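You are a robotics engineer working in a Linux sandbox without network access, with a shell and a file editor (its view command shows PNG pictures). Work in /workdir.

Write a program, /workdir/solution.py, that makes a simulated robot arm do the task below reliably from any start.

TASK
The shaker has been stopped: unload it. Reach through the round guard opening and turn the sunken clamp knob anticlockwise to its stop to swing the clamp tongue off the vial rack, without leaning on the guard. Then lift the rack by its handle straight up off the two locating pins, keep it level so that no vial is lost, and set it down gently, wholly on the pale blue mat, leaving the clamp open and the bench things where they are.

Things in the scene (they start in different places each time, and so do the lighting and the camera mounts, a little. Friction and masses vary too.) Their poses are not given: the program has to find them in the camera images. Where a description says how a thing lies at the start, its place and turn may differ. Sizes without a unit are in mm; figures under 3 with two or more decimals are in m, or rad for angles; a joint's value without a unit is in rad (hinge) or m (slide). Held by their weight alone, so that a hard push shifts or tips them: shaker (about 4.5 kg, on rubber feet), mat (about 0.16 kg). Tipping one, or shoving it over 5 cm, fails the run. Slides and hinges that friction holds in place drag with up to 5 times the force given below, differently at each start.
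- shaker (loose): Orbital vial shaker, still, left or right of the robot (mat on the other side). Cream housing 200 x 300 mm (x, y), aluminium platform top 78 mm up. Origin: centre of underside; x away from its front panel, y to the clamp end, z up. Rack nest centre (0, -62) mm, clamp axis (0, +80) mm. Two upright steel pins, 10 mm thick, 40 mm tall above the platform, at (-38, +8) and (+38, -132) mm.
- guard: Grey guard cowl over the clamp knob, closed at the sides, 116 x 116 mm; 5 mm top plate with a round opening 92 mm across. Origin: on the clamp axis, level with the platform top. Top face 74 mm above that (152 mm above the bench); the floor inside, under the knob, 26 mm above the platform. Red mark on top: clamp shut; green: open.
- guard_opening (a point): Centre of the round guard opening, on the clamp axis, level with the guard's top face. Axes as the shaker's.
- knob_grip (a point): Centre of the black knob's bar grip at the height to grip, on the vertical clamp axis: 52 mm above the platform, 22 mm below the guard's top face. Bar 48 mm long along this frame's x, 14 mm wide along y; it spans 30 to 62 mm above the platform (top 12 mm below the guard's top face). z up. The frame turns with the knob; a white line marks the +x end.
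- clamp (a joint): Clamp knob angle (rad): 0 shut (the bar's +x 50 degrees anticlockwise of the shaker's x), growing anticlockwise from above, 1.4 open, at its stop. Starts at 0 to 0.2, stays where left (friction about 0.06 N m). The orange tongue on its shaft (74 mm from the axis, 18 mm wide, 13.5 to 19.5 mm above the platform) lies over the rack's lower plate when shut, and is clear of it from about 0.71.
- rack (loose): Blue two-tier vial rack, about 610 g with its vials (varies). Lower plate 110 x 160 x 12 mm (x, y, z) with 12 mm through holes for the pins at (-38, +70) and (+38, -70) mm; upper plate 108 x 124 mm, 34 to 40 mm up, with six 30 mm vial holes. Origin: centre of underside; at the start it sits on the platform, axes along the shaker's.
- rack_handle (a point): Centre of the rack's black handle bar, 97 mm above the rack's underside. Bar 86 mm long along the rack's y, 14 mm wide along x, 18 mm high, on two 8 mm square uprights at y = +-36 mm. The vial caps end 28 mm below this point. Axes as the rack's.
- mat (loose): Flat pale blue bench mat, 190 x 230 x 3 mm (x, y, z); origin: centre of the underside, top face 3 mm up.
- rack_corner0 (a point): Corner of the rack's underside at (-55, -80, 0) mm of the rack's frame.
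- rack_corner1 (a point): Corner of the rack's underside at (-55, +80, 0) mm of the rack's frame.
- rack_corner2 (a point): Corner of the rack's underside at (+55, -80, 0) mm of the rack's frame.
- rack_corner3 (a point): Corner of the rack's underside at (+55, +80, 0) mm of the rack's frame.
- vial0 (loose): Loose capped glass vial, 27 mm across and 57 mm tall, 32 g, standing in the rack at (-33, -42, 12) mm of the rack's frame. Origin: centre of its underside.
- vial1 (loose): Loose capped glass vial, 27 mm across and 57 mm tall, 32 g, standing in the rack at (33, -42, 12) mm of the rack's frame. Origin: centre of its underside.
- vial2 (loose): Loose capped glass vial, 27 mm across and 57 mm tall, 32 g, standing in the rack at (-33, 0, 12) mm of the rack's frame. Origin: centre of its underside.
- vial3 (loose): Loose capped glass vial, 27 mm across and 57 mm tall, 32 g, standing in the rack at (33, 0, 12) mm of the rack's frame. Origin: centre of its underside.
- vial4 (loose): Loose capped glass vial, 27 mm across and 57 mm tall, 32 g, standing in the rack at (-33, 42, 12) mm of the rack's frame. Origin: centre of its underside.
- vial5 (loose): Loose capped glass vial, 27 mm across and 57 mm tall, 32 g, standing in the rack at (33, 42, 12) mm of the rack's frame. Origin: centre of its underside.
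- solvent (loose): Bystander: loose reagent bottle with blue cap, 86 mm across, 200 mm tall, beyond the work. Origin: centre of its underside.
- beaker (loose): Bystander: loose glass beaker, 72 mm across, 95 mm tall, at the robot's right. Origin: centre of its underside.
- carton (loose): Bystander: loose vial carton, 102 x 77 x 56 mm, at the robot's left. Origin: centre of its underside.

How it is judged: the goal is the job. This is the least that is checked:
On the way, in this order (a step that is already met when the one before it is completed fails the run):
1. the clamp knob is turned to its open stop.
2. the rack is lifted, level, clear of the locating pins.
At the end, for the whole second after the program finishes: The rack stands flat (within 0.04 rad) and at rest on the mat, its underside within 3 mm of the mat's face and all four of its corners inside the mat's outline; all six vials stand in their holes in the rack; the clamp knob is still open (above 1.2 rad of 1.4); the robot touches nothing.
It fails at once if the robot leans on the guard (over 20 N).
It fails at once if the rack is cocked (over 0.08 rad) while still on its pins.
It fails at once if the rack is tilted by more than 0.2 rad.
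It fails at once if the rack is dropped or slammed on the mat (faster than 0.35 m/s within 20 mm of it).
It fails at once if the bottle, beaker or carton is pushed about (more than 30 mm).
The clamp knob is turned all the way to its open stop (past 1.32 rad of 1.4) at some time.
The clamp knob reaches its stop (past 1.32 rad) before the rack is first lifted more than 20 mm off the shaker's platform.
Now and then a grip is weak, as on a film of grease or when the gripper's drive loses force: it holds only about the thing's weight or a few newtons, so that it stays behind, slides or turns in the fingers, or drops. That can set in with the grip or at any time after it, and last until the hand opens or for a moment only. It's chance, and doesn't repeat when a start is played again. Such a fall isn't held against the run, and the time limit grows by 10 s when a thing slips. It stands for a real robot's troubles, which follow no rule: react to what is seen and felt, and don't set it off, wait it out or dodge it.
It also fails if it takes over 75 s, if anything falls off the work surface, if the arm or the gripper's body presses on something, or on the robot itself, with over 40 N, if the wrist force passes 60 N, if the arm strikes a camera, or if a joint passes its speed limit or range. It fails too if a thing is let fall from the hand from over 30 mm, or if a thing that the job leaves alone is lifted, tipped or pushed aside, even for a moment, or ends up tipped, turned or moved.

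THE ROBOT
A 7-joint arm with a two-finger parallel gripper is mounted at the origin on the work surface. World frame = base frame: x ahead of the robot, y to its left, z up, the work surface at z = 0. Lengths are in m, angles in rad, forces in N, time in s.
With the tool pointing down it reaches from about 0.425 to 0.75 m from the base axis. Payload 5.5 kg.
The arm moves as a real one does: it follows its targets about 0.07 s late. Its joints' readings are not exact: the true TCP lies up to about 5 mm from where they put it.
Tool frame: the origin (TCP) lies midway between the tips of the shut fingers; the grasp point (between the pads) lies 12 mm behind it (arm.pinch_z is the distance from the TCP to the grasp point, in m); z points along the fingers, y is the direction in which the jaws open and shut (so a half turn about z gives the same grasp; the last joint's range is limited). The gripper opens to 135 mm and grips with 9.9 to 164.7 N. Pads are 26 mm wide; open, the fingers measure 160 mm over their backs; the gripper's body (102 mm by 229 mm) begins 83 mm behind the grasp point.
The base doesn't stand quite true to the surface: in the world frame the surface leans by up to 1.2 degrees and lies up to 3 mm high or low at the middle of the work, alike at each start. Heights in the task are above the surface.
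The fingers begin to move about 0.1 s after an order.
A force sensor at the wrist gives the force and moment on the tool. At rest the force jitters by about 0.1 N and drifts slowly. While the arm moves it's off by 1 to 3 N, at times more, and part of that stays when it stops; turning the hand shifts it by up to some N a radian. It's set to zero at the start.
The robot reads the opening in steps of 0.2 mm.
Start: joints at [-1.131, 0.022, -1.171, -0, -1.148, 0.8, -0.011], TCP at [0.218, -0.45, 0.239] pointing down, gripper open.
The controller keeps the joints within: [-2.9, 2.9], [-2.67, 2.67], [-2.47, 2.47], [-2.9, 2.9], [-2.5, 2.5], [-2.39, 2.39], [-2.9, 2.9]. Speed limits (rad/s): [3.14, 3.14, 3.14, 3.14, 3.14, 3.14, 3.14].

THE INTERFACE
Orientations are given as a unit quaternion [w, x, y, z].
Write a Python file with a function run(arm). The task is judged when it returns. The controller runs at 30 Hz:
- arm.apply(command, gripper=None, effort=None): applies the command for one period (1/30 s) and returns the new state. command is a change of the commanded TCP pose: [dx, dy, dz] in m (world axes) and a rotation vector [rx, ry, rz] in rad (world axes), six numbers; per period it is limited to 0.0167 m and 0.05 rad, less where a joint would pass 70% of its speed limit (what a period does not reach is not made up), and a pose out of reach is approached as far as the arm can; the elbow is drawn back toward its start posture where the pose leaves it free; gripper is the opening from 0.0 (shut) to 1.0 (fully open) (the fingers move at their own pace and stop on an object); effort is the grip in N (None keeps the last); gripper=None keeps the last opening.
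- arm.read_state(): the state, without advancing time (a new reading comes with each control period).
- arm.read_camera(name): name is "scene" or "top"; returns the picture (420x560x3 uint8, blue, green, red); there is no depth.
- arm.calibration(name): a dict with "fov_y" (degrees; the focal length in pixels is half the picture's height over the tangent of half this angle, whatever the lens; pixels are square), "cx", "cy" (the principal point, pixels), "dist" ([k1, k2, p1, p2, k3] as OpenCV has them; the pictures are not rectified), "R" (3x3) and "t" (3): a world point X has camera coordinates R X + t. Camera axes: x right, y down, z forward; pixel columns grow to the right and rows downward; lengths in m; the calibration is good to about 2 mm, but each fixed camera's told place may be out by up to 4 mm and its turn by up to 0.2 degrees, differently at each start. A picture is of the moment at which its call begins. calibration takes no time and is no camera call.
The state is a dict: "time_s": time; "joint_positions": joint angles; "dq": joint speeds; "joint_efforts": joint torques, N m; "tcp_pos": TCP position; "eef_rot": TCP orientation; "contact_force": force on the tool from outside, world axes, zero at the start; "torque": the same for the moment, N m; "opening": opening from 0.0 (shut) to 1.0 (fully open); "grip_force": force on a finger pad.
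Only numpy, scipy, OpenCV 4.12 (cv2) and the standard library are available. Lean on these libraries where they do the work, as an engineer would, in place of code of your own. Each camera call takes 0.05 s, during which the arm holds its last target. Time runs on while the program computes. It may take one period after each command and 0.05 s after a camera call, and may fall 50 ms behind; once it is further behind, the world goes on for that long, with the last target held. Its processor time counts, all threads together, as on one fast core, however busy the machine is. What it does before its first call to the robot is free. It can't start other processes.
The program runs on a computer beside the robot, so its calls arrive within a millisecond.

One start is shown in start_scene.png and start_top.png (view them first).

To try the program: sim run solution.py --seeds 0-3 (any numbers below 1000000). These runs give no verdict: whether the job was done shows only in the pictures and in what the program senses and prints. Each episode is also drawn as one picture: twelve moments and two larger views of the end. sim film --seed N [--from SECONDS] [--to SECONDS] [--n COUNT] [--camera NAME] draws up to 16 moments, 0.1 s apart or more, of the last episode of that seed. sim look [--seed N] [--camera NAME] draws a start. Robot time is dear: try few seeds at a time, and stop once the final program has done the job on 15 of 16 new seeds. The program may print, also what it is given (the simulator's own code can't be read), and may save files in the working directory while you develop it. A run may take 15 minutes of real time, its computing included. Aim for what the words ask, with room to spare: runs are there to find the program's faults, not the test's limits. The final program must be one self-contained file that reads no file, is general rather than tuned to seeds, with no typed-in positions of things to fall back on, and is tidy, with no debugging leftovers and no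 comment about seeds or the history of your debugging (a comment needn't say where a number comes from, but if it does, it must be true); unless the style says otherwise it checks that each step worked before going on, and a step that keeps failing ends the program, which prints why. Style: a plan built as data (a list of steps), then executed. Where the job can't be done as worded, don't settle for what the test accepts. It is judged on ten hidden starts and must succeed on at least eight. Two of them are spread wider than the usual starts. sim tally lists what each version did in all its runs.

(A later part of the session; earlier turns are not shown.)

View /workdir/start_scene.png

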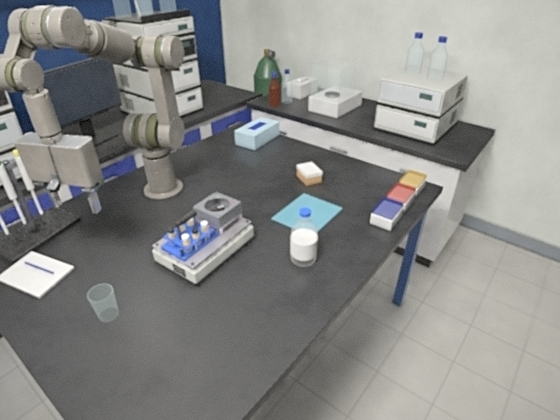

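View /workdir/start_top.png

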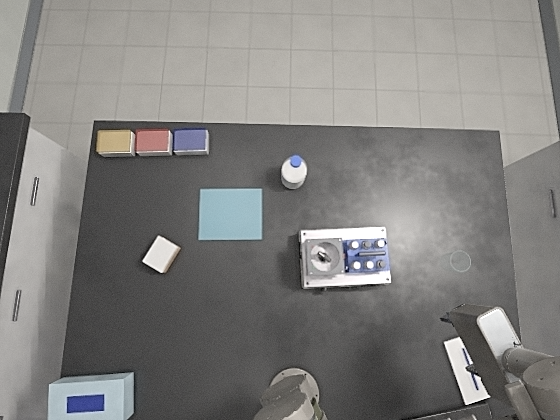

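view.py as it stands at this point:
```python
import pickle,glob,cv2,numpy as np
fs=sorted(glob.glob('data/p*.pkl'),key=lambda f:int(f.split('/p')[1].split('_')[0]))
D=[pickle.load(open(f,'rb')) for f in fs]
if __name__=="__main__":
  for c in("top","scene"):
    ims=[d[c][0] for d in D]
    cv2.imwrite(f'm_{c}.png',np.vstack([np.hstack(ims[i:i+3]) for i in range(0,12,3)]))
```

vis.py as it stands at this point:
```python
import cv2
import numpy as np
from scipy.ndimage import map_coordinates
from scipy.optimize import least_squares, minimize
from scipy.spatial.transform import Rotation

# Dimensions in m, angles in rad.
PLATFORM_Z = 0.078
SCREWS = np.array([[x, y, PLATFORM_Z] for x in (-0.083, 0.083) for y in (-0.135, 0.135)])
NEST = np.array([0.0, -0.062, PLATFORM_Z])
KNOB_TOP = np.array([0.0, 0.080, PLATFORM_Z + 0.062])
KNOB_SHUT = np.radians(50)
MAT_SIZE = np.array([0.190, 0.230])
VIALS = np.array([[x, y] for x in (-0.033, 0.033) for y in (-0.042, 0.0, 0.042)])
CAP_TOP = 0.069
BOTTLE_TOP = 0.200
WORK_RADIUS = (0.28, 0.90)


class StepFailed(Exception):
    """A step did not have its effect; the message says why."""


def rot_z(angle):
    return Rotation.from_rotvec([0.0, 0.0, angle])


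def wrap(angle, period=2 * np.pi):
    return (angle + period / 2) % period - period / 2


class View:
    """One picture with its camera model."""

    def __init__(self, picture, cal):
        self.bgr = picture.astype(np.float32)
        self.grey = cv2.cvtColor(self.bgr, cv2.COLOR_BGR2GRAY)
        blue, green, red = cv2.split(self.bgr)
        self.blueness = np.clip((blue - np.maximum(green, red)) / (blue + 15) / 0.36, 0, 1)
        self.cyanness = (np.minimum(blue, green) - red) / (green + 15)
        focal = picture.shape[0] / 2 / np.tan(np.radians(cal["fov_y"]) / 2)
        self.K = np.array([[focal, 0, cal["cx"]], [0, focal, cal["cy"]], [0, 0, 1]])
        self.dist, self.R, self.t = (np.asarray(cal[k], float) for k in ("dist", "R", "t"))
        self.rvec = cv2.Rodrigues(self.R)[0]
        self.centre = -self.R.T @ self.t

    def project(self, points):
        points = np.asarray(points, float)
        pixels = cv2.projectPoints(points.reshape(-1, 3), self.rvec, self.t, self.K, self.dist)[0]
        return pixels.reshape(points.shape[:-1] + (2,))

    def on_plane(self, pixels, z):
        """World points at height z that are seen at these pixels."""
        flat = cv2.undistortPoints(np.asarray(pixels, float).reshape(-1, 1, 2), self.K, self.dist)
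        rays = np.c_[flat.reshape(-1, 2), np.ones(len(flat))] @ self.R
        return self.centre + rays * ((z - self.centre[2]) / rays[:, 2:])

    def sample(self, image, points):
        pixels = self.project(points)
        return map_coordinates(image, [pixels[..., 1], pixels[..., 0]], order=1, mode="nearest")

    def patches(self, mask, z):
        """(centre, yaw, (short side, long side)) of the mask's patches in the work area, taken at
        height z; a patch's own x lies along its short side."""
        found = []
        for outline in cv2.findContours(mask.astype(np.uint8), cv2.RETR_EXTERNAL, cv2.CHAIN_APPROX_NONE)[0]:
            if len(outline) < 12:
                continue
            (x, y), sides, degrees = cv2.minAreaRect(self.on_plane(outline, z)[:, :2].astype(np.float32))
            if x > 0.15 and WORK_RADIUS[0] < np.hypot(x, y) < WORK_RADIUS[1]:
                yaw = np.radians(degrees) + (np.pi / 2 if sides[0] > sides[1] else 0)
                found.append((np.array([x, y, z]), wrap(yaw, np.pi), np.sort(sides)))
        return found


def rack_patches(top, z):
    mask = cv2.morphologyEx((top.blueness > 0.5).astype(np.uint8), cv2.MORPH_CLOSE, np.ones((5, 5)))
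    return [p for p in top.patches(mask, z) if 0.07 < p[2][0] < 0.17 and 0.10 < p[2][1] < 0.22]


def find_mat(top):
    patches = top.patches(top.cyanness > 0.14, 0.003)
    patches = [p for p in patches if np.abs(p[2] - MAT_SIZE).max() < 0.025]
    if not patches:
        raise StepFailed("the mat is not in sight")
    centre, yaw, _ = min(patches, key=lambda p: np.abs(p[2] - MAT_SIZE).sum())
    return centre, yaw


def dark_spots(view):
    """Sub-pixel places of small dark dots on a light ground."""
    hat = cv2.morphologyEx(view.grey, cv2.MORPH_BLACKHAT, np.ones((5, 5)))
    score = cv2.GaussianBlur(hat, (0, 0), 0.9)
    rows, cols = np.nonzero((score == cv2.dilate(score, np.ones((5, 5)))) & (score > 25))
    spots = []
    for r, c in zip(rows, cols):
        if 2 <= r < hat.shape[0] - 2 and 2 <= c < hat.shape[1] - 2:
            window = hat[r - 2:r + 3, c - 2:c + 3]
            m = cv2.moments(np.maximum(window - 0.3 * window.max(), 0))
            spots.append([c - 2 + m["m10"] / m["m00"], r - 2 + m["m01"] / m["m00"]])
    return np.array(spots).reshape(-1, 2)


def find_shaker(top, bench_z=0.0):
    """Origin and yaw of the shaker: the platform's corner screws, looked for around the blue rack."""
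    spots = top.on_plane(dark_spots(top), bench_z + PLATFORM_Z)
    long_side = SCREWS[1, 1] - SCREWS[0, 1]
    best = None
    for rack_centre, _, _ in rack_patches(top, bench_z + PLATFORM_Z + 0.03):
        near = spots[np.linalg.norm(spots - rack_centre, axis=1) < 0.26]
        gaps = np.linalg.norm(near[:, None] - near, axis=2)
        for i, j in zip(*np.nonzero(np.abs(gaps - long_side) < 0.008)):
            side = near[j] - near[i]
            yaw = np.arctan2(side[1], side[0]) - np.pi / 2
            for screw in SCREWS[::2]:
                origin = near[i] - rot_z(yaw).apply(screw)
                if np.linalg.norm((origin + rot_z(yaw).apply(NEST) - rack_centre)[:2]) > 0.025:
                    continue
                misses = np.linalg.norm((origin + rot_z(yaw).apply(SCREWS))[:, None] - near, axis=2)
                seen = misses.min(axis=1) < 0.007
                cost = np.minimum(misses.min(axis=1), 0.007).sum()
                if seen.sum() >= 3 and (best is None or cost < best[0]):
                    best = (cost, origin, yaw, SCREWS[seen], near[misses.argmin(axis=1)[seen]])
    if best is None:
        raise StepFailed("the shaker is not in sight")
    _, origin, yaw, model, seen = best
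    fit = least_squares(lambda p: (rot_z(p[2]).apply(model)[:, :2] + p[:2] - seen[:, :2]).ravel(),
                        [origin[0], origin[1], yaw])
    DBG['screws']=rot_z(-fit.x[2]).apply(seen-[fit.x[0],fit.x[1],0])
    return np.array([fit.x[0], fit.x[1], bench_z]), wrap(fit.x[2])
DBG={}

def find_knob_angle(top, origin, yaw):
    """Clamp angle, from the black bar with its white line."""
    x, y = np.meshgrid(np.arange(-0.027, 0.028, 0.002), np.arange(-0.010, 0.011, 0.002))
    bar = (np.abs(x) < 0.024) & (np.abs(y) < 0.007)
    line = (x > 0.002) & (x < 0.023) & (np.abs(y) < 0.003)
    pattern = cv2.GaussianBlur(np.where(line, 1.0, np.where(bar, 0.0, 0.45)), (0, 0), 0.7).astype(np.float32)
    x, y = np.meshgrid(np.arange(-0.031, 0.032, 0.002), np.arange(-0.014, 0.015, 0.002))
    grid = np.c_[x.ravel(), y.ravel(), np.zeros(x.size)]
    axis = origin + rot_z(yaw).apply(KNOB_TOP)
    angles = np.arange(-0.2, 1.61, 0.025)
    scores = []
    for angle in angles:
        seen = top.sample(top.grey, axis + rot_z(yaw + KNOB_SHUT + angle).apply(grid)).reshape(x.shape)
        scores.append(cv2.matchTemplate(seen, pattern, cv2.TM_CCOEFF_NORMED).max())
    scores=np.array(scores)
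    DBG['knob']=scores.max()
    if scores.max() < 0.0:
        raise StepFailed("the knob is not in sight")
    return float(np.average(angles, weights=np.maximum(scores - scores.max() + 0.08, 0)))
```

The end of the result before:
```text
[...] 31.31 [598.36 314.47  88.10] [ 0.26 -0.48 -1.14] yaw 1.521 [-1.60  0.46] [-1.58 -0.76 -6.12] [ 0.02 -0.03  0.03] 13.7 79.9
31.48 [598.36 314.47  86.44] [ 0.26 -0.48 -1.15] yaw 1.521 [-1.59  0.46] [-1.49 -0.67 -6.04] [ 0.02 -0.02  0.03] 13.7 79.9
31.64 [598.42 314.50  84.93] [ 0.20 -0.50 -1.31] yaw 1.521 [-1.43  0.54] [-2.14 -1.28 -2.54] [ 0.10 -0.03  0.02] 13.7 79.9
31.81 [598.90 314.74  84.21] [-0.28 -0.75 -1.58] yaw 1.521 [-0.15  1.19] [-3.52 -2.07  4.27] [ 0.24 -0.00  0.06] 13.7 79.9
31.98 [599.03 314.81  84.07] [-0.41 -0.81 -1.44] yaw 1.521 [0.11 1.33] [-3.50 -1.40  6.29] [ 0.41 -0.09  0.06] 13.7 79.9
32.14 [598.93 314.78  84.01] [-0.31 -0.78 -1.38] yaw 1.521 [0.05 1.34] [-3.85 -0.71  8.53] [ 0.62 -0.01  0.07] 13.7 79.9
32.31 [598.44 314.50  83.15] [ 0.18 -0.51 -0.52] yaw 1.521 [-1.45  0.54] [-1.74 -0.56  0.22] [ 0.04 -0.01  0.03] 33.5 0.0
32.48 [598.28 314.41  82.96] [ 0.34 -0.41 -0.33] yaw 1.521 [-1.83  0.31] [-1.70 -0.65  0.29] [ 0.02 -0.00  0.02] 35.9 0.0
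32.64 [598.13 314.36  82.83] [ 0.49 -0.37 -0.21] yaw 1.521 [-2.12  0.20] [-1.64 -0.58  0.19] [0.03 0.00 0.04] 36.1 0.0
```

```bash
cd /workdir; cat > solution.py <<'E'
"""Unload the vial shaker: open the clamp, lift the rack off its pins and set it on the mat.

The overhead camera gives the poses to a few millimetres. Touching and turning the knob then shows
where the shaker is in the arm's own coordinates, and that correction is used for the rack and mat.
The job is the list PLAN at the end of the file. Units: m, rad, N, s.
"""
from collections import Counter, namedtuple

import cv2
import numpy as np
from scipy.ndimage import map_coordinates
from scipy.optimize import least_squares, minimize
from scipy.spatial.transform import Rotation

# Shaker, in its own frame.
PLATFORM_Z = 0.078
HOUSING_HALF = np.array([0.100, 0.150])
SCREWS = np.array([[x, y, PLATFORM_Z] for x in (-0.083, 0.083) for y in (-0.135, 0.135)])
NEST = np.array([0.0, -0.062, PLATFORM_Z])
PIN_HEIGHT = 0.040
GUARD_TOP = 0.152
KNOB_TOP = np.array([0.0, 0.080, PLATFORM_Z + 0.062])
KNOB_GRIP_DEPTH = 0.010
KNOB_SHUT = np.radians(50)
KNOB_STOP = 1.4
BAR_WIDTH = 0.014               # of the knob and of the rack's handle

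# Rack, in its own frame.
RACK_HALF = np.array([0.055, 0.080])
HANDLE_Z = 0.097
HANDLE_TOP = 0.106
VIALS = np.array([[x, y, 0.0] for x in (-0.033, 0.033) for y in (-0.042, 0.0, 0.042)])
CAP_TOP = 0.069
RACK_MIN_WEIGHT = 3.5

MAT_SIZE = np.array([0.190, 0.230])
MAT_TOP = 0.003
BOTTLE_TOP = 0.200

# Robot.
DT = 1 / 30
STROKE = 0.135
REACH = (0.425, 0.75)
TRAVEL_Z = 0.245
APPROACH_GAP = 0.038            # between the fingers: equal play to the knob and to the guard
LIGHT_GRIP, KNOB_GRIP, RACK_GRIP = 10.0, 50.0, 100.0
MAX_FAILURES = 3                # of any one step
UP = np.array([0.0, 0.0, 1.0])


class StepFailed(Exception):
    """A step did not have its effect; the message says why."""


def wrap(angle, period=2 * np.pi):
    return (angle + period / 2) % period - period / 2


def azimuth(vector):
    return np.arctan2(vector[1], vector[0])


def heading(angle):
    return np.array([np.cos(angle), np.sin(angle), 0.0])


def at_height(point, z):
    return np.array([point[0], point[1], z])


def limited(vector, length):
    return vector * min(1.0, length / max(np.linalg.norm(vector), 1e-9))


class Pose(namedtuple("Pose", "origin yaw")):
    """An upright frame."""

    def to_world(self, points):
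        return self.origin + Rotation.from_rotvec(self.yaw * UP).apply(points)

    def to_local(self, points):
        return Rotation.from_rotvec(-self.yaw * UP).apply(points - self.origin)


# ------------------------------------------------------------------------------------------ vision

class View:
    """One picture with its camera model."""

    def __init__(self, picture, calibration):
        picture = picture.astype(np.float32)
        blue, green, red = cv2.split(picture)
        self.grey = cv2.cvtColor(picture, cv2.COLOR_BGR2GRAY)
        self.blueness = np.clip((blue - np.maximum(green, red)) / (blue + 15) / 0.33, 0, 1)
        self.cyanness = (np.minimum(blue, green) - red) / (green + 15)
        focal = picture.shape[0] / 2 / np.tan(np.radians(calibration["fov_y"]) / 2)
        self.K = np.array([[focal, 0, calibration["cx"]], [0, focal, calibration["cy"]], [0, 0, 1]])
        self.dist, self.R, self.t = (np.asarray(calibration[key], float) for key in ("dist", "R", "t"))
        self.rvec = cv2.Rodrigues(self.R)[0]
        self.centre = -self.R.T @ self.t

    def project(self, points):
        return cv2.projectPoints(np.asarray(points, float), self.rvec, self.t, self.K, self.dist)[0][:, 0]

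    def on_plane(self, pixels, z):
        """The world points at height z that are seen at these pixels."""
        flat = cv2.undistortPoints(np.asarray(pixels, float).reshape(-1, 1, 2), self.K, self.dist)[:, 0]
        rays = np.c_[flat, np.ones(len(flat))] @ self.R
        return self.centre + rays * ((z - self.centre[2]) / rays[:, 2:])

    def sample(self, image, points):
        return map_coordinates(image, self.project(points).T[::-1], order=1, mode="nearest")

    def patches(self, mask, z):
        """(pose, [short side, long side]) of the mask's patches in front of the robot, taken to lie
        at height z. A patch's x runs along its short side."""
        found = []
        for outline in cv2.findContours(mask.astype(np.uint8), cv2.RETR_EXTERNAL, cv2.CHAIN_APPROX_NONE)[0]:
            if len(outline) < 12:
                continue
            (x, y), sides, degrees = cv2.minAreaRect(self.on_plane(outline, z)[:, :2].astype(np.float32))
            if x > 0.15 and np.hypot(x, y) < REACH[1] + 0.2:
                yaw = np.radians(degrees) + (np.pi / 2 if sides[0] > sides[1] else 0)
                found.append((Pose(np.array([x, y, z]), wrap(yaw, np.pi)), np.sort(sides)))
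        return found


def rack_candidates(view, underside_z):
    """Rough poses of the blue patches that are about the rack's size."""
    mask = cv2.morphologyEx((view.blueness > 0.5).astype(np.uint8), cv2.MORPH_CLOSE, np.ones((5, 5)))
    return [Pose(at_height(pose.origin, underside_z), pose.yaw)
            for pose, (short, long) in view.patches(mask, underside_z + 0.025)
            if 0.08 < short < 0.16 and 0.11 < long < 0.21]


def find_mat(view):
    misfits = [(np.abs(sides - MAT_SIZE).max(), pose) for pose, sides in view.patches(view.cyanness > 0.14, MAT_TOP)]
    misfit, mat = min(misfits, key=lambda m: m[0], default=(np.inf, None))
    if misfit > 0.025:
        raise StepFailed("the mat is not in sight")
    return mat


def find_bottle_caps(view):
    """Centres of the round blue patches that may be the bottle's cap."""
    return [pose.origin for pose, (short, long) in view.patches(view.blueness > 0.5, BOTTLE_TOP)
            if 0.025 < short and long < 0.06]


def dark_dots(view):
    """Sub-pixel places of small dark dots on a light ground."""
    depth = cv2.morphologyEx(view.grey, cv2.MORPH_BLACKHAT, np.ones((5, 5)))
    score = cv2.GaussianBlur(depth, (0, 0), 0.9)
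    peaks = (score == cv2.dilate(score, np.ones((5, 5)))) & (score > 20)
    dots = []
    for row, col in np.argwhere(peaks[2:-2, 2:-2]):
        window = depth[row:row + 5, col:col + 5]
        m = cv2.moments(np.maximum(window - 0.3 * window.max(), 0))
        dots.append([col + m["m10"] / m["m00"], row + m["m01"] / m["m00"]])
    return np.array(dots)


def find_shaker(view):
    """The shaker's pose, from the four dark screws of its platform around the blue rack."""
    pixels = dark_dots(view)
    dots = view.on_plane(pixels, PLATFORM_Z)
    long_side = SCREWS[1, 1] - SCREWS[0, 1]
    matches = []
    for rack in rack_candidates(view, PLATFORM_Z):
        near = dots[np.linalg.norm(dots - rack.origin, axis=1) < 0.26]
        for i, j in np.argwhere(np.abs(np.linalg.norm(near[:, None] - near, axis=2) - long_side) < 0.007):
            yaw = azimuth(near[j] - near[i]) - np.pi / 2
            if abs(wrap(yaw - rack.yaw, np.pi)) > 0.25:
                continue
            for screw in SCREWS[::2]:
                guess = Pose(Pose(near[i], yaw).to_world(-screw), yaw)
                misses = np.linalg.norm(guess.to_world(SCREWS)[:, None] - dots, axis=2)
                seen = misses.min(axis=1) < 0.007
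                if seen.sum() >= 3 and np.linalg.norm(guess.to_world(NEST) - rack.origin) < 0.025:
                    cost = np.minimum(misses.min(axis=1), 0.007).sum()
                    matches.append((cost, guess, SCREWS[seen], pixels[misses.argmin(axis=1)[seen]]))
    if not matches:
        raise StepFailed("the shaker is not in sight")
    _, guess, screws, seen_at = min(matches, key=lambda match: match[0])
    fit = least_squares(lambda p: (view.project(Pose(p[:3], p[3]).to_world(screws)) - seen_at).ravel(),
                        np.r_[guess.origin, guess.yaw])
    return Pose(fit.x[:3], wrap(fit.x[3]))


def find_knob_angle(view, shaker):
    """The clamp's angle, from the white line on the black knob."""
    x, y = np.meshgrid(np.linspace(0.006, 0.021, 8), [-0.0055, 0.0, 0.0055])
    strips = np.c_[x.ravel(), y.ravel(), np.zeros(x.size)]
    angles = np.arange(-0.3, KNOB_STOP + 0.3, 0.02)
    contrast = []
    for angle in angles:
        knob = Pose(shaker.to_world(KNOB_TOP), shaker.yaw + KNOB_SHUT + angle)
        right, line, left = view.sample(view.grey, knob.to_world(strips)).reshape(x.shape).mean(axis=1)
        contrast.append(line - (left + right) / 2)
    if max(contrast) < 30:
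        raise StepFailed("the knob's white line is not in sight")
    return float(np.clip(angles[np.argmax(contrast)], 0, KNOB_STOP))


def box(half_x, half_y, bottom, top):
    return np.array([[x, y, z] for x in (-half_x, half_x) for y in (-half_y, half_y) for z in (bottom, top)])


def cylinder(radius, bottom, top):
    return np.array([radius * heading(a) + z * UP for a in np.arange(10) * np.pi / 5 for z in (bottom, top)])


# The rack's convex parts from the bottom up, each with whether it is blue.
RACK_PARTS = ([(box(*RACK_HALF, 0, 0.012), True), (box(0.054, 0.062, 0.034, 0.040), True)]
              + [(vial + cylinder(0.0125, 0.040, CAP_TOP), False) for vial in VIALS]
              + [(box(BAR_WIDTH / 2, 0.043, 0.088, HANDLE_TOP), False)])


def fit_rack(view, guess):
    """Shift and turn a drawing of the rack until its blue matches the picture's: (likeness, pose)."""
    size, zoom, bits = 90, 3, 4
    corner = np.round(view.project([guess.origin])[0]).astype(int) - size // 2
    seen = cv2.getRectSubPix(view.blueness, (size, size), tuple(corner + (size - 1) / 2))
    points = np.vstack([part for part, _ in RACK_PARTS])
    splits = np.cumsum([len(part) for part, _ in RACK_PARTS])[:-1]

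    def pose(p):
        return Pose(at_height(p, guess.origin[2]), p[2])

    def unlikeness(p):
        pixels = ((view.project(pose(p).to_world(points)) - corner + 0.5) * zoom - 0.5) * 2 ** bits
        canvas = np.zeros((size * zoom, size * zoom), np.uint8)
        for part, (_, blue) in zip(np.split(pixels.round().astype(np.int32), splits), RACK_PARTS):
            cv2.fillConvexPoly(canvas, cv2.convexHull(part), 255 * blue, cv2.LINE_AA, bits)
        drawn = cv2.GaussianBlur(cv2.resize(canvas, (size, size), interpolation=cv2.INTER_AREA), (0, 0), 0.8)
        return -cv2.matchTemplate(seen, drawn.astype(np.float32), cv2.TM_CCOEFF_NORMED).item()

    start = np.r_[guess.origin[:2], guess.yaw]
    simplex = np.vstack([start, start + np.diag([0.006, 0.006, 0.08])])
    fit = minimize(unlikeness, start, method="Nelder-Mead",
                   options={"initial_simplex": simplex, "xatol": 3e-4, "fatol": 1e-4, "maxfev": 150})
    return -fit.fun, pose(fit.x)


def find_rack(view, shaker):
    """The pose of the rack where it stands: on the shaker's platform or at the bench's level."""
    def over_shaker(pose):
        return bool(np.all(np.abs(shaker.to_local(pose.origin)[:2]) < HOUSING_HALF))

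    guesses = [g for g in rack_candidates(view, shaker.origin[2] + PLATFORM_Z) if over_shaker(g)]
    guesses += [g for g in rack_candidates(view, MAT_TOP) if not over_shaker(g)]
    likeness, rack = max((fit_rack(view, g) for g in guesses), key=lambda f: f[0], default=(0, None))
    print("DBG rack", likeness, rack)
    if likeness < 0.85:
        raise StepFailed("no upright rack is in sight")
    return rack


def count_vials(view, rack):
    """A vial's cap hides the blue plates beneath it."""
    return int(np.sum(view.sample(view.blueness, rack.to_world(VIALS + CAP_TOP * UP)) < 0.45))


def mat_margin(rack, mat):
    """How far the rack's outermost corner lies inside the mat's outline."""
    corners = mat.to_local(rack.to_world(box(*RACK_HALF, 0, 0)))
    return (MAT_SIZE / 2 - np.abs(corners[:, :2])).min()


# ------------------------------------------------------------------------------------------ motion

class Hand:
    """The gripper, always pointing down. `goal` and `goal_yaw` are what has been commanded so far;
    the yaw is that of the tool's x axis, which lies along a gripped bar."""

    def __init__(self, arm):
        self.arm = arm
        self.state = arm.read_state()
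        self.goal, self.goal_yaw = self.position, self.yaw
        self.gap_order, self.effort = self.gap, LIGHT_GRIP
        self.zero = np.zeros(6)

    @property
    def position(self):
        return np.array(self.state["tcp_pos"])

    @property
    def yaw(self):
        return azimuth(Rotation.from_quat(np.roll(self.state["eef_rot"], -1)).apply([1, 0, 0]))

    @property
    def gap(self):
        return self.state["opening"] * STROKE

    @property
    def wrench(self):
        return np.r_[self.state["contact_force"], self.state["torque"]] - self.zero

    @property
    def holds_bar(self):
        return abs(self.gap - BAR_WIDTH) < 0.004

    @property
    def grip_is_firm(self):
        return self.holds_bar and self.state["grip_force"] > 0.5 * self.effort

    def tick(self, shift=0.0, turn=0.0):
        shift = np.zeros(3) + shift
        self.goal, self.goal_yaw = self.goal + shift, self.goal_yaw + turn
        self.state = self.arm.apply(np.r_[shift, turn * UP], gripper=self.gap_order / STROKE, effort=self.effort)

    def hold(self, seconds):
        """Stand still; returns the mean wrench."""
        wrenches = []
        for _ in range(round(seconds / DT)):
            self.tick()
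            wrenches.append(self.wrench)
        return np.mean(wrenches, axis=0)

    def tare(self):
        self.zero = self.zero + self.hold(0.13)

    def nearest_yaw(self, point, bar_yaw):
        """Of the two ways to grip a bar at the point, the one nearer the middle of the wrist's range."""
        middle = azimuth(point) + np.pi
        return middle + wrap(bar_yaw - middle, np.pi)

    def move(self, point, yaw=None, speed=0.45, watch=None, settle=True):
        """A smooth straight move that bends around the base where it would come too near. The hand
        turns the way that keeps the wrist in its range. `watch` is called in each period."""
        start, start_yaw = self.goal, self.goal_yaw
        turn = 0.0
        if yaw is not None:
            swing = azimuth(point) - azimuth(start)
            turn = swing + wrap(yaw - azimuth(point) - np.pi) - wrap(start_yaw - azimuth(start) - np.pi)
        nearest = min(REACH[0] + 0.03, np.hypot(*start[:2]), np.hypot(*point[:2]))
        seconds = max(1.875 * np.linalg.norm(point - start) / speed, 1.875 * abs(turn) / 1.3, 0.4)
        for u in np.linspace(0, 1, int(seconds / DT) + 2)[1:]:
            share = u ** 3 * (10 - 15 * u + 6 * u ** 2)
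            waypoint = start + share * (point - start)
            waypoint[:2] *= max(1.0, nearest / np.hypot(*waypoint[:2]))
            self.tick(waypoint - self.goal, start_yaw + share * turn - self.goal_yaw)
            if watch:
                watch()
        if settle:
            self.hold(0.2)
            for _ in range(15):
                if np.linalg.norm(self.position - point) < 0.0025:
                    break
                self.tick()

    def travel(self, point, yaw=None, speed=0.45, watch=None):
        """A move in free space; what the controller left out of it is made up."""
        for _ in range(3):
            self.move(point, yaw, speed, watch)
            if np.linalg.norm(self.position - point) < 0.004 and abs(wrap(self.yaw - self.goal_yaw)) < 0.02:
                return
            print("DBG short", self.position - point, wrap(self.yaw - self.goal_yaw))
            self.goal, self.goal_yaw = self.position, self.yaw
        raise StepFailed("the arm does not reach the place")

    def descend(self, lowest_z, speed, contact_force, watch=None):
        """Go down until something pushes back (True) or lowest_z is reached (False)."""
        while self.goal[2] > lowest_z:
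            self.tick(-speed * DT * UP)
            if watch:
                watch()
            if self.wrench[2] > contact_force or np.linalg.norm(self.wrench[:2]) > contact_force + 4:
                if np.linalg.norm(self.hold(0.1)[:3]) > contact_force:
                    return True
        return False

    def give_way(self, axes):
        """The shift for one period that eases the force along the given axes. Joint friction can hold
        the arm back, so the command is kept from running far ahead of it."""
        force = self.wrench[:3] * axes
        lead = (self.goal - self.position) * axes
        wanted = lead + (force - limited(force, 2.5)) * 0.0012 * DT
        return limited(wanted, 0.0025) - lead

    def set_gap(self, gap):
        self.gap_order = gap
        for _ in range(40):
            self.tick()
            if abs(self.gap - gap) < 0.002:
                return
        raise StepFailed("the fingers do not reach their opening")

    def close_lightly(self):
        """Close slowly on a bar, going along sideways when it pulls the hand to its middle."""
        self.effort = LIGHT_GRIP
        for _ in range(20):
            self.gap_order = max(0.0, self.gap_order - 0.08 * DT)
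            self.tick(self.give_way([1, 1, 0]))

    def grip_bar(self, effort):
        """Centre the hand on the bar between the fingers, then grip it firmly."""
        for _ in range(3):
            self.tare()
            before = self.position
            self.close_lightly()
            if self.gap < BAR_WIDTH / 2:
                raise StepFailed("there is nothing between the fingers")
            across = heading(self.yaw + np.pi / 2)
            push = self.wrench[:3] @ across
            off_centre = (self.position - before) @ across + np.sign(push) * max(self.gap - BAR_WIDTH - 0.001, 0) / 2
            print("DBG grip", off_centre, self.gap, self.wrench)
            if abs(off_centre) < 0.002:
                break
            self.set_gap(BAR_WIDTH + 0.012 + abs(off_centre))
            self.move(before + off_centre * across)
        self.gap_order, self.effort = 0.0, effort
        self.hold(0.3)
        if not self.grip_is_firm:
            raise StepFailed("the grip is not firm")

    def let_go(self):
        """Open the fingers a little and draw them straight up."""
        self.set_gap(APPROACH_GAP - 0.006)
        self.effort = LIGHT_GRIP
        self.move(self.goal + 0.05 * UP, speed=0.15, settle=False)


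# ------------------------------------------------------------------------------------------- steps

class Job:
    """The steps, and what they have found out. Poses are as the camera has them; `correction`
    takes them to the arm's coordinates."""

    def __init__(self, arm):
        self.arm = arm
        self.hand = Hand(arm)
        self.shaker = self.mat = self.rack = self.knob_angle = self.weight = None
        self.bottle_caps = []
        self.correction = np.zeros(3)

    def look(self):
        pictures = [self.arm.read_camera("top") for _ in range(3)]
        return View(np.mean(pictures, axis=0), self.arm.calibration("top"))

    def stand_clear(self):
        """Let go, rise, and swing the arm out of the overhead camera's view of the work."""
        hand = self.hand
        if hand.position[2] < TRAVEL_Z - 0.01 or hand.holds_bar:
            hand.gap_order = APPROACH_GAP - 0.006
            hand.hold(0.4)
        hand.effort = LIGHT_GRIP
        hand.move(at_height(hand.goal, max(hand.goal[2], TRAVEL_Z)), speed=0.3, settle=False)
        bearing = np.copysign(1.15, hand.goal[1])
        aside = at_height((REACH[0] + 0.07) * heading(bearing), TRAVEL_Z)
        hand.move(aside, hand.goal_yaw + bearing - azimuth(hand.goal))

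    def survey(self):
        view = self.look()
        self.shaker, self.mat = find_shaker(view), find_mat(view)
        self.rack = Pose(self.shaker.to_world(NEST), self.shaker.yaw)
        self.bottle_caps = [cap for cap in find_bottle_caps(view)
                            if np.linalg.norm((cap - self.rack.origin)[:2]) > 0.1]
        print("DBG", self.shaker, self.mat, self.bottle_caps)

    def read_knob(self):
        self.knob_angle = find_knob_angle(self.look(), self.shaker)
        print("DBG knob", self.knob_angle)

    def touch_bar(self, top, yaw, search):
        """Bring the shut fingers down on a bar whose top is within `search` of the given point's
        height, then lift them just off it and open them. Returns the top's true height."""
        hand = self.hand
        hand.gap_order = 0.0
        hand.travel(at_height(top, TRAVEL_Z), yaw)
        hand.travel(top + search * UP, speed=0.25)
        hand.tare()
        if not hand.descend(top[2] - search, 0.010, 2.5):
            raise StepFailed("the fingers find nothing where the bar should be")
        touched_z = hand.position[2]
        hand.move(at_height(top, touched_z + 0.007))
        hand.set_gap(APPROACH_GAP)
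        return touched_z

    def straddle_bar(self, grip_z):
        """Lower the open fingers on either side of the bar beneath them."""
        self.hand.tare()
        if self.hand.descend(grip_z - self.arm.pinch_z, 0.018, 4.0):
            raise StepFailed("a finger is blocked on the way down")
        self.hand.hold(0.15)

    def touch_knob(self):
        top = self.shaker.to_world(KNOB_TOP) + self.correction
        half_turn = (KNOB_STOP - self.knob_angle) / 2
        bar_midway = self.shaker.yaw + KNOB_SHUT + self.knob_angle + half_turn
        self.correction[2] += self.touch_bar(top, self.hand.nearest_yaw(top, bar_midway) - half_turn, 0.014) - top[2]

    def grip_knob(self):
        self.straddle_bar(self.shaker.to_world(KNOB_TOP)[2] + self.correction[2] - KNOB_GRIP_DEPTH)
        self.hand.grip_bar(KNOB_GRIP)

    def turn_knob(self):
        """Turn until the stop is felt at the angle where it belongs."""
        hand = self.hand
        track = []
        while True:
            angle = wrap(hand.yaw - self.shaker.yaw - KNOB_SHUT - KNOB_STOP / 2, np.pi) + KNOB_STOP / 2
            resistance = -hand.wrench[5]
            track.append((heading(hand.yaw + np.pi / 2)[:2], hand.position[:2]))
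            if not hand.grip_is_firm:
                raise StepFailed("the knob slips in the fingers")
            if resistance > 0.6 and angle > KNOB_STOP - 0.05:
                break
            if resistance > 1.2 or np.linalg.norm(hand.wrench[:2]) > 35:
                raise StepFailed(f"the knob jams at {angle:.2f} rad")
            if angle > KNOB_STOP + 0.15:
                raise StepFailed("the knob's stop is not felt")
            rate = np.clip(3 * (KNOB_STOP - 0.03 - angle), 0.12, min(0.6, 0.12 + 0.06 * len(track)))
            hand.tick(hand.give_way([1, 1, 1]), rate * DT)
        # The bar's middle line runs through the clamp axis at every angle.
        across, places = np.array(track).transpose(1, 0, 2)
        expected = (self.shaker.to_world(KNOB_TOP) + self.correction)[:2]
        self.correction[:2] += np.linalg.lstsq(across, np.sum(across * (places - expected), axis=1), rcond=0.1)[0]
        print("DBG stop", angle, resistance, self.correction)

    def leave_bar(self):
        self.hand.let_go()

    def rack_in_nest(self):
        return np.linalg.norm(self.rack.origin - self.shaker.to_world(NEST)) < 0.001

    def find_rack_again(self):
        """After a slip: see where the rack has got to."""
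        view = self.look()
        self.rack = find_rack(view, self.shaker)
        nest = Pose(self.shaker.to_world(NEST), self.shaker.yaw)
        if np.linalg.norm(self.rack.origin - nest.origin) < 0.006:
            self.rack = nest

    def grip_handle(self):
        hand = self.hand
        top = self.rack.to_world(HANDLE_TOP * UP) + self.correction
        yaw = hand.nearest_yaw(top, self.rack.yaw + np.pi / 2)
        if self.rack_in_nest():
            hand.gap_order = APPROACH_GAP
            hand.travel(at_height(top, max(hand.goal[2], top[2] + 0.03)), yaw)
            hand.travel(top + 0.004 * UP, speed=0.15)
        else:
            top[2] = self.touch_bar(top, yaw, 0.025)
        self.straddle_bar(top[2] - HANDLE_TOP + HANDLE_Z - 0.002)
        hand.grip_bar(RACK_GRIP)
        self.rack_z = top[2] - HANDLE_TOP
        self.hang = hand.position[2] - self.rack_z

    def check_hold(self):
        if self.hand.gap < BAR_WIDTH / 2:
            raise StepFailed("the rack has slipped out of the fingers")

    def lift_rack(self):
        """Straight up past the pins' height, giving way sideways so as not to bind on them."""
        hand = self.hand
        clear_z = hand.position[2] + PIN_HEIGHT + 0.012
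        while hand.goal[2] < clear_z:
            hand.tick(hand.give_way([1, 1, 0]) + 0.04 * DT * UP)
            self.check_hold()
            if np.linalg.norm(hand.wrench[:3]) > 30:
                raise StepFailed("the rack binds")
        hand.hold(0.15)
        self.weight = -hand.hold(0.13)[2]
        print("DBG weight", self.weight)
        if self.weight < RACK_MIN_WEIGHT:
            raise StepFailed("the rack has stayed behind")

    def carry_rack(self):
        hand = self.hand
        spot = self.mat.origin.copy()
        for cap in self.bottle_caps:
            away = at_height(spot - cap, 0)
            if np.linalg.norm(away) < 0.18:
                spot += limited(away, 0.014)
        spot += at_height(self.correction, 0)
        way = np.linspace(at_height(hand.goal, 0), at_height(spot, 0), 40)
        floor_z = self.shaker.origin[2] + self.correction[2]
        obstacle = PLATFORM_Z + PIN_HEIGHT
        guard_gaps = np.linalg.norm((way - self.shaker.to_world(KNOB_TOP) - self.correction)[:, :2], axis=1)
        if guard_gaps.min() < 0.2 and guard_gaps[1] - guard_gaps[0] < 0.3 * np.linalg.norm(way[1] - way[0]):
            obstacle = GUARD_TOP
        if any(np.linalg.norm((way - cap)[:, :2], axis=1).min() < 0.14 for cap in self.bottle_caps):
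            obstacle = BOTTLE_TOP
        carry_z = floor_z + obstacle + 0.025 + self.hang
        off_guard = -0.005 * heading(self.shaker.yaw + np.pi / 2)
        hand.move(at_height(hand.goal + off_guard, carry_z), speed=0.2, watch=self.check_hold, settle=False)
        yaw = hand.goal_yaw + wrap(self.mat.yaw + np.pi / 2 - hand.goal_yaw, np.pi)
        hand.move(at_height(spot, carry_z), yaw, watch=self.check_hold, settle=False)
        hand.travel(spot + (self.hang + 0.03) * UP, speed=0.25, watch=self.check_hold)

    def set_down(self):
        hand = self.hand
        hand.tare()
        if not hand.descend(MAT_TOP + self.hang - 0.025, 0.014, 0.7 * self.weight, self.check_hold):
            raise StepFailed("the mat is not felt under the rack")
        print("DBG down", hand.position, hand.wrench, self.hang)

    def inspect(self):
        view = self.look()
        rack = find_rack(view, self.shaker)
        mat = find_mat(view)
        print("DBG final", mat_margin(rack, mat), count_vials(view, rack), find_knob_angle(view, self.shaker), mat.origin - self.mat.origin)
        if mat_margin(rack, mat) < 0.005:
            raise StepFailed("the rack is not wholly on the mat")


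Step = namedtuple("Step", "name action retry_from recovery_only", defaults=[False])

PLAN = [
    Step("survey", Job.survey, "survey"),
    Step("read knob", Job.read_knob, "read knob"),
    Step("touch knob", Job.touch_knob, "read knob"),
    Step("grip knob", Job.grip_knob, "read knob"),
    Step("turn knob", Job.turn_knob, "read knob"),
    Step("leave knob", Job.leave_bar, "read knob"),
    Step("find rack", Job.find_rack_again, "find rack", recovery_only=True),
    Step("grip handle", Job.grip_handle, "find rack"),
    Step("lift rack", Job.lift_rack, "find rack"),
    Step("carry rack", Job.carry_rack, "find rack"),
    Step("set down", Job.set_down, "find rack"),
    Step("leave rack", Job.leave_bar, "find rack"),
    Step("stand clear", Job.stand_clear, "stand clear"),
    Step("inspect", Job.inspect, "find rack"),
]


def run(arm):
    job = Job(arm)
    names = [step.name for step in PLAN]
    failures = Counter()
    index = 0
    while index < len(PLAN):
        step = PLAN[index]
        index += 1
        if step.recovery_only and not failures:
            continue
        try:
            print("DBG", step.name, round(job.hand.state["time_s"], 2))
            step.action(job)
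        except StepFailed as reason:
            failures[step.name] += 1
            print(f"{step.name} failed: {reason}")
            job.stand_clear()
            if failures[step.name] >= MAX_FAILURES:
                print(f"giving up: {step.name} keeps failing")
                return
            index = names.index(step.retry_from)
    print("done: the rack stands on the mat and the clamp is open")
E
cat > t2.py <<'E'
from view import *
from solution import *
import time
np.set_printoptions(precision=4,suppress=True,linewidth=200)
for d in D:
    t=time.time()
    top=View(np.mean(d['top'][:3],0),d['top_cal'])
    s=find_shaker(top); a=find_knob_angle(top,s); m=find_mat(top); t1=time.time(); r=find_rack(top,s)
    print(s,round(a,2),find_bottle_caps(top),s.to_local(r.origin)-NEST,round(r.yaw-s.yaw,3),top.sample(top.blueness,r.to_world(VIALS+CAP_TOP*UP)),round(t1-t,2),round(time.time()-t1,2))
E
python3 t2.py
```

```text
DBG rack 0.8267138004302979 Pose(origin=array([ 0.4355, -0.3514,  0.0845]), yaw=np.float64(0.22740736152731855))
Traceback (most recent call last):
  File "/workdir/t2.py", line 8, in <module>
    s=find_shaker(top); a=find_knob_angle(top,s); m=find_mat(top); t1=time.time(); r=find_rack(top,s)
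                                                                                     ~~~~~~~~~^^^^^^^
  File "/workdir/solution.py", line 255, in find_rack
    raise StepFailed("no upright rack is in sight")
solution.StepFailed: no upright rack is in sight
```

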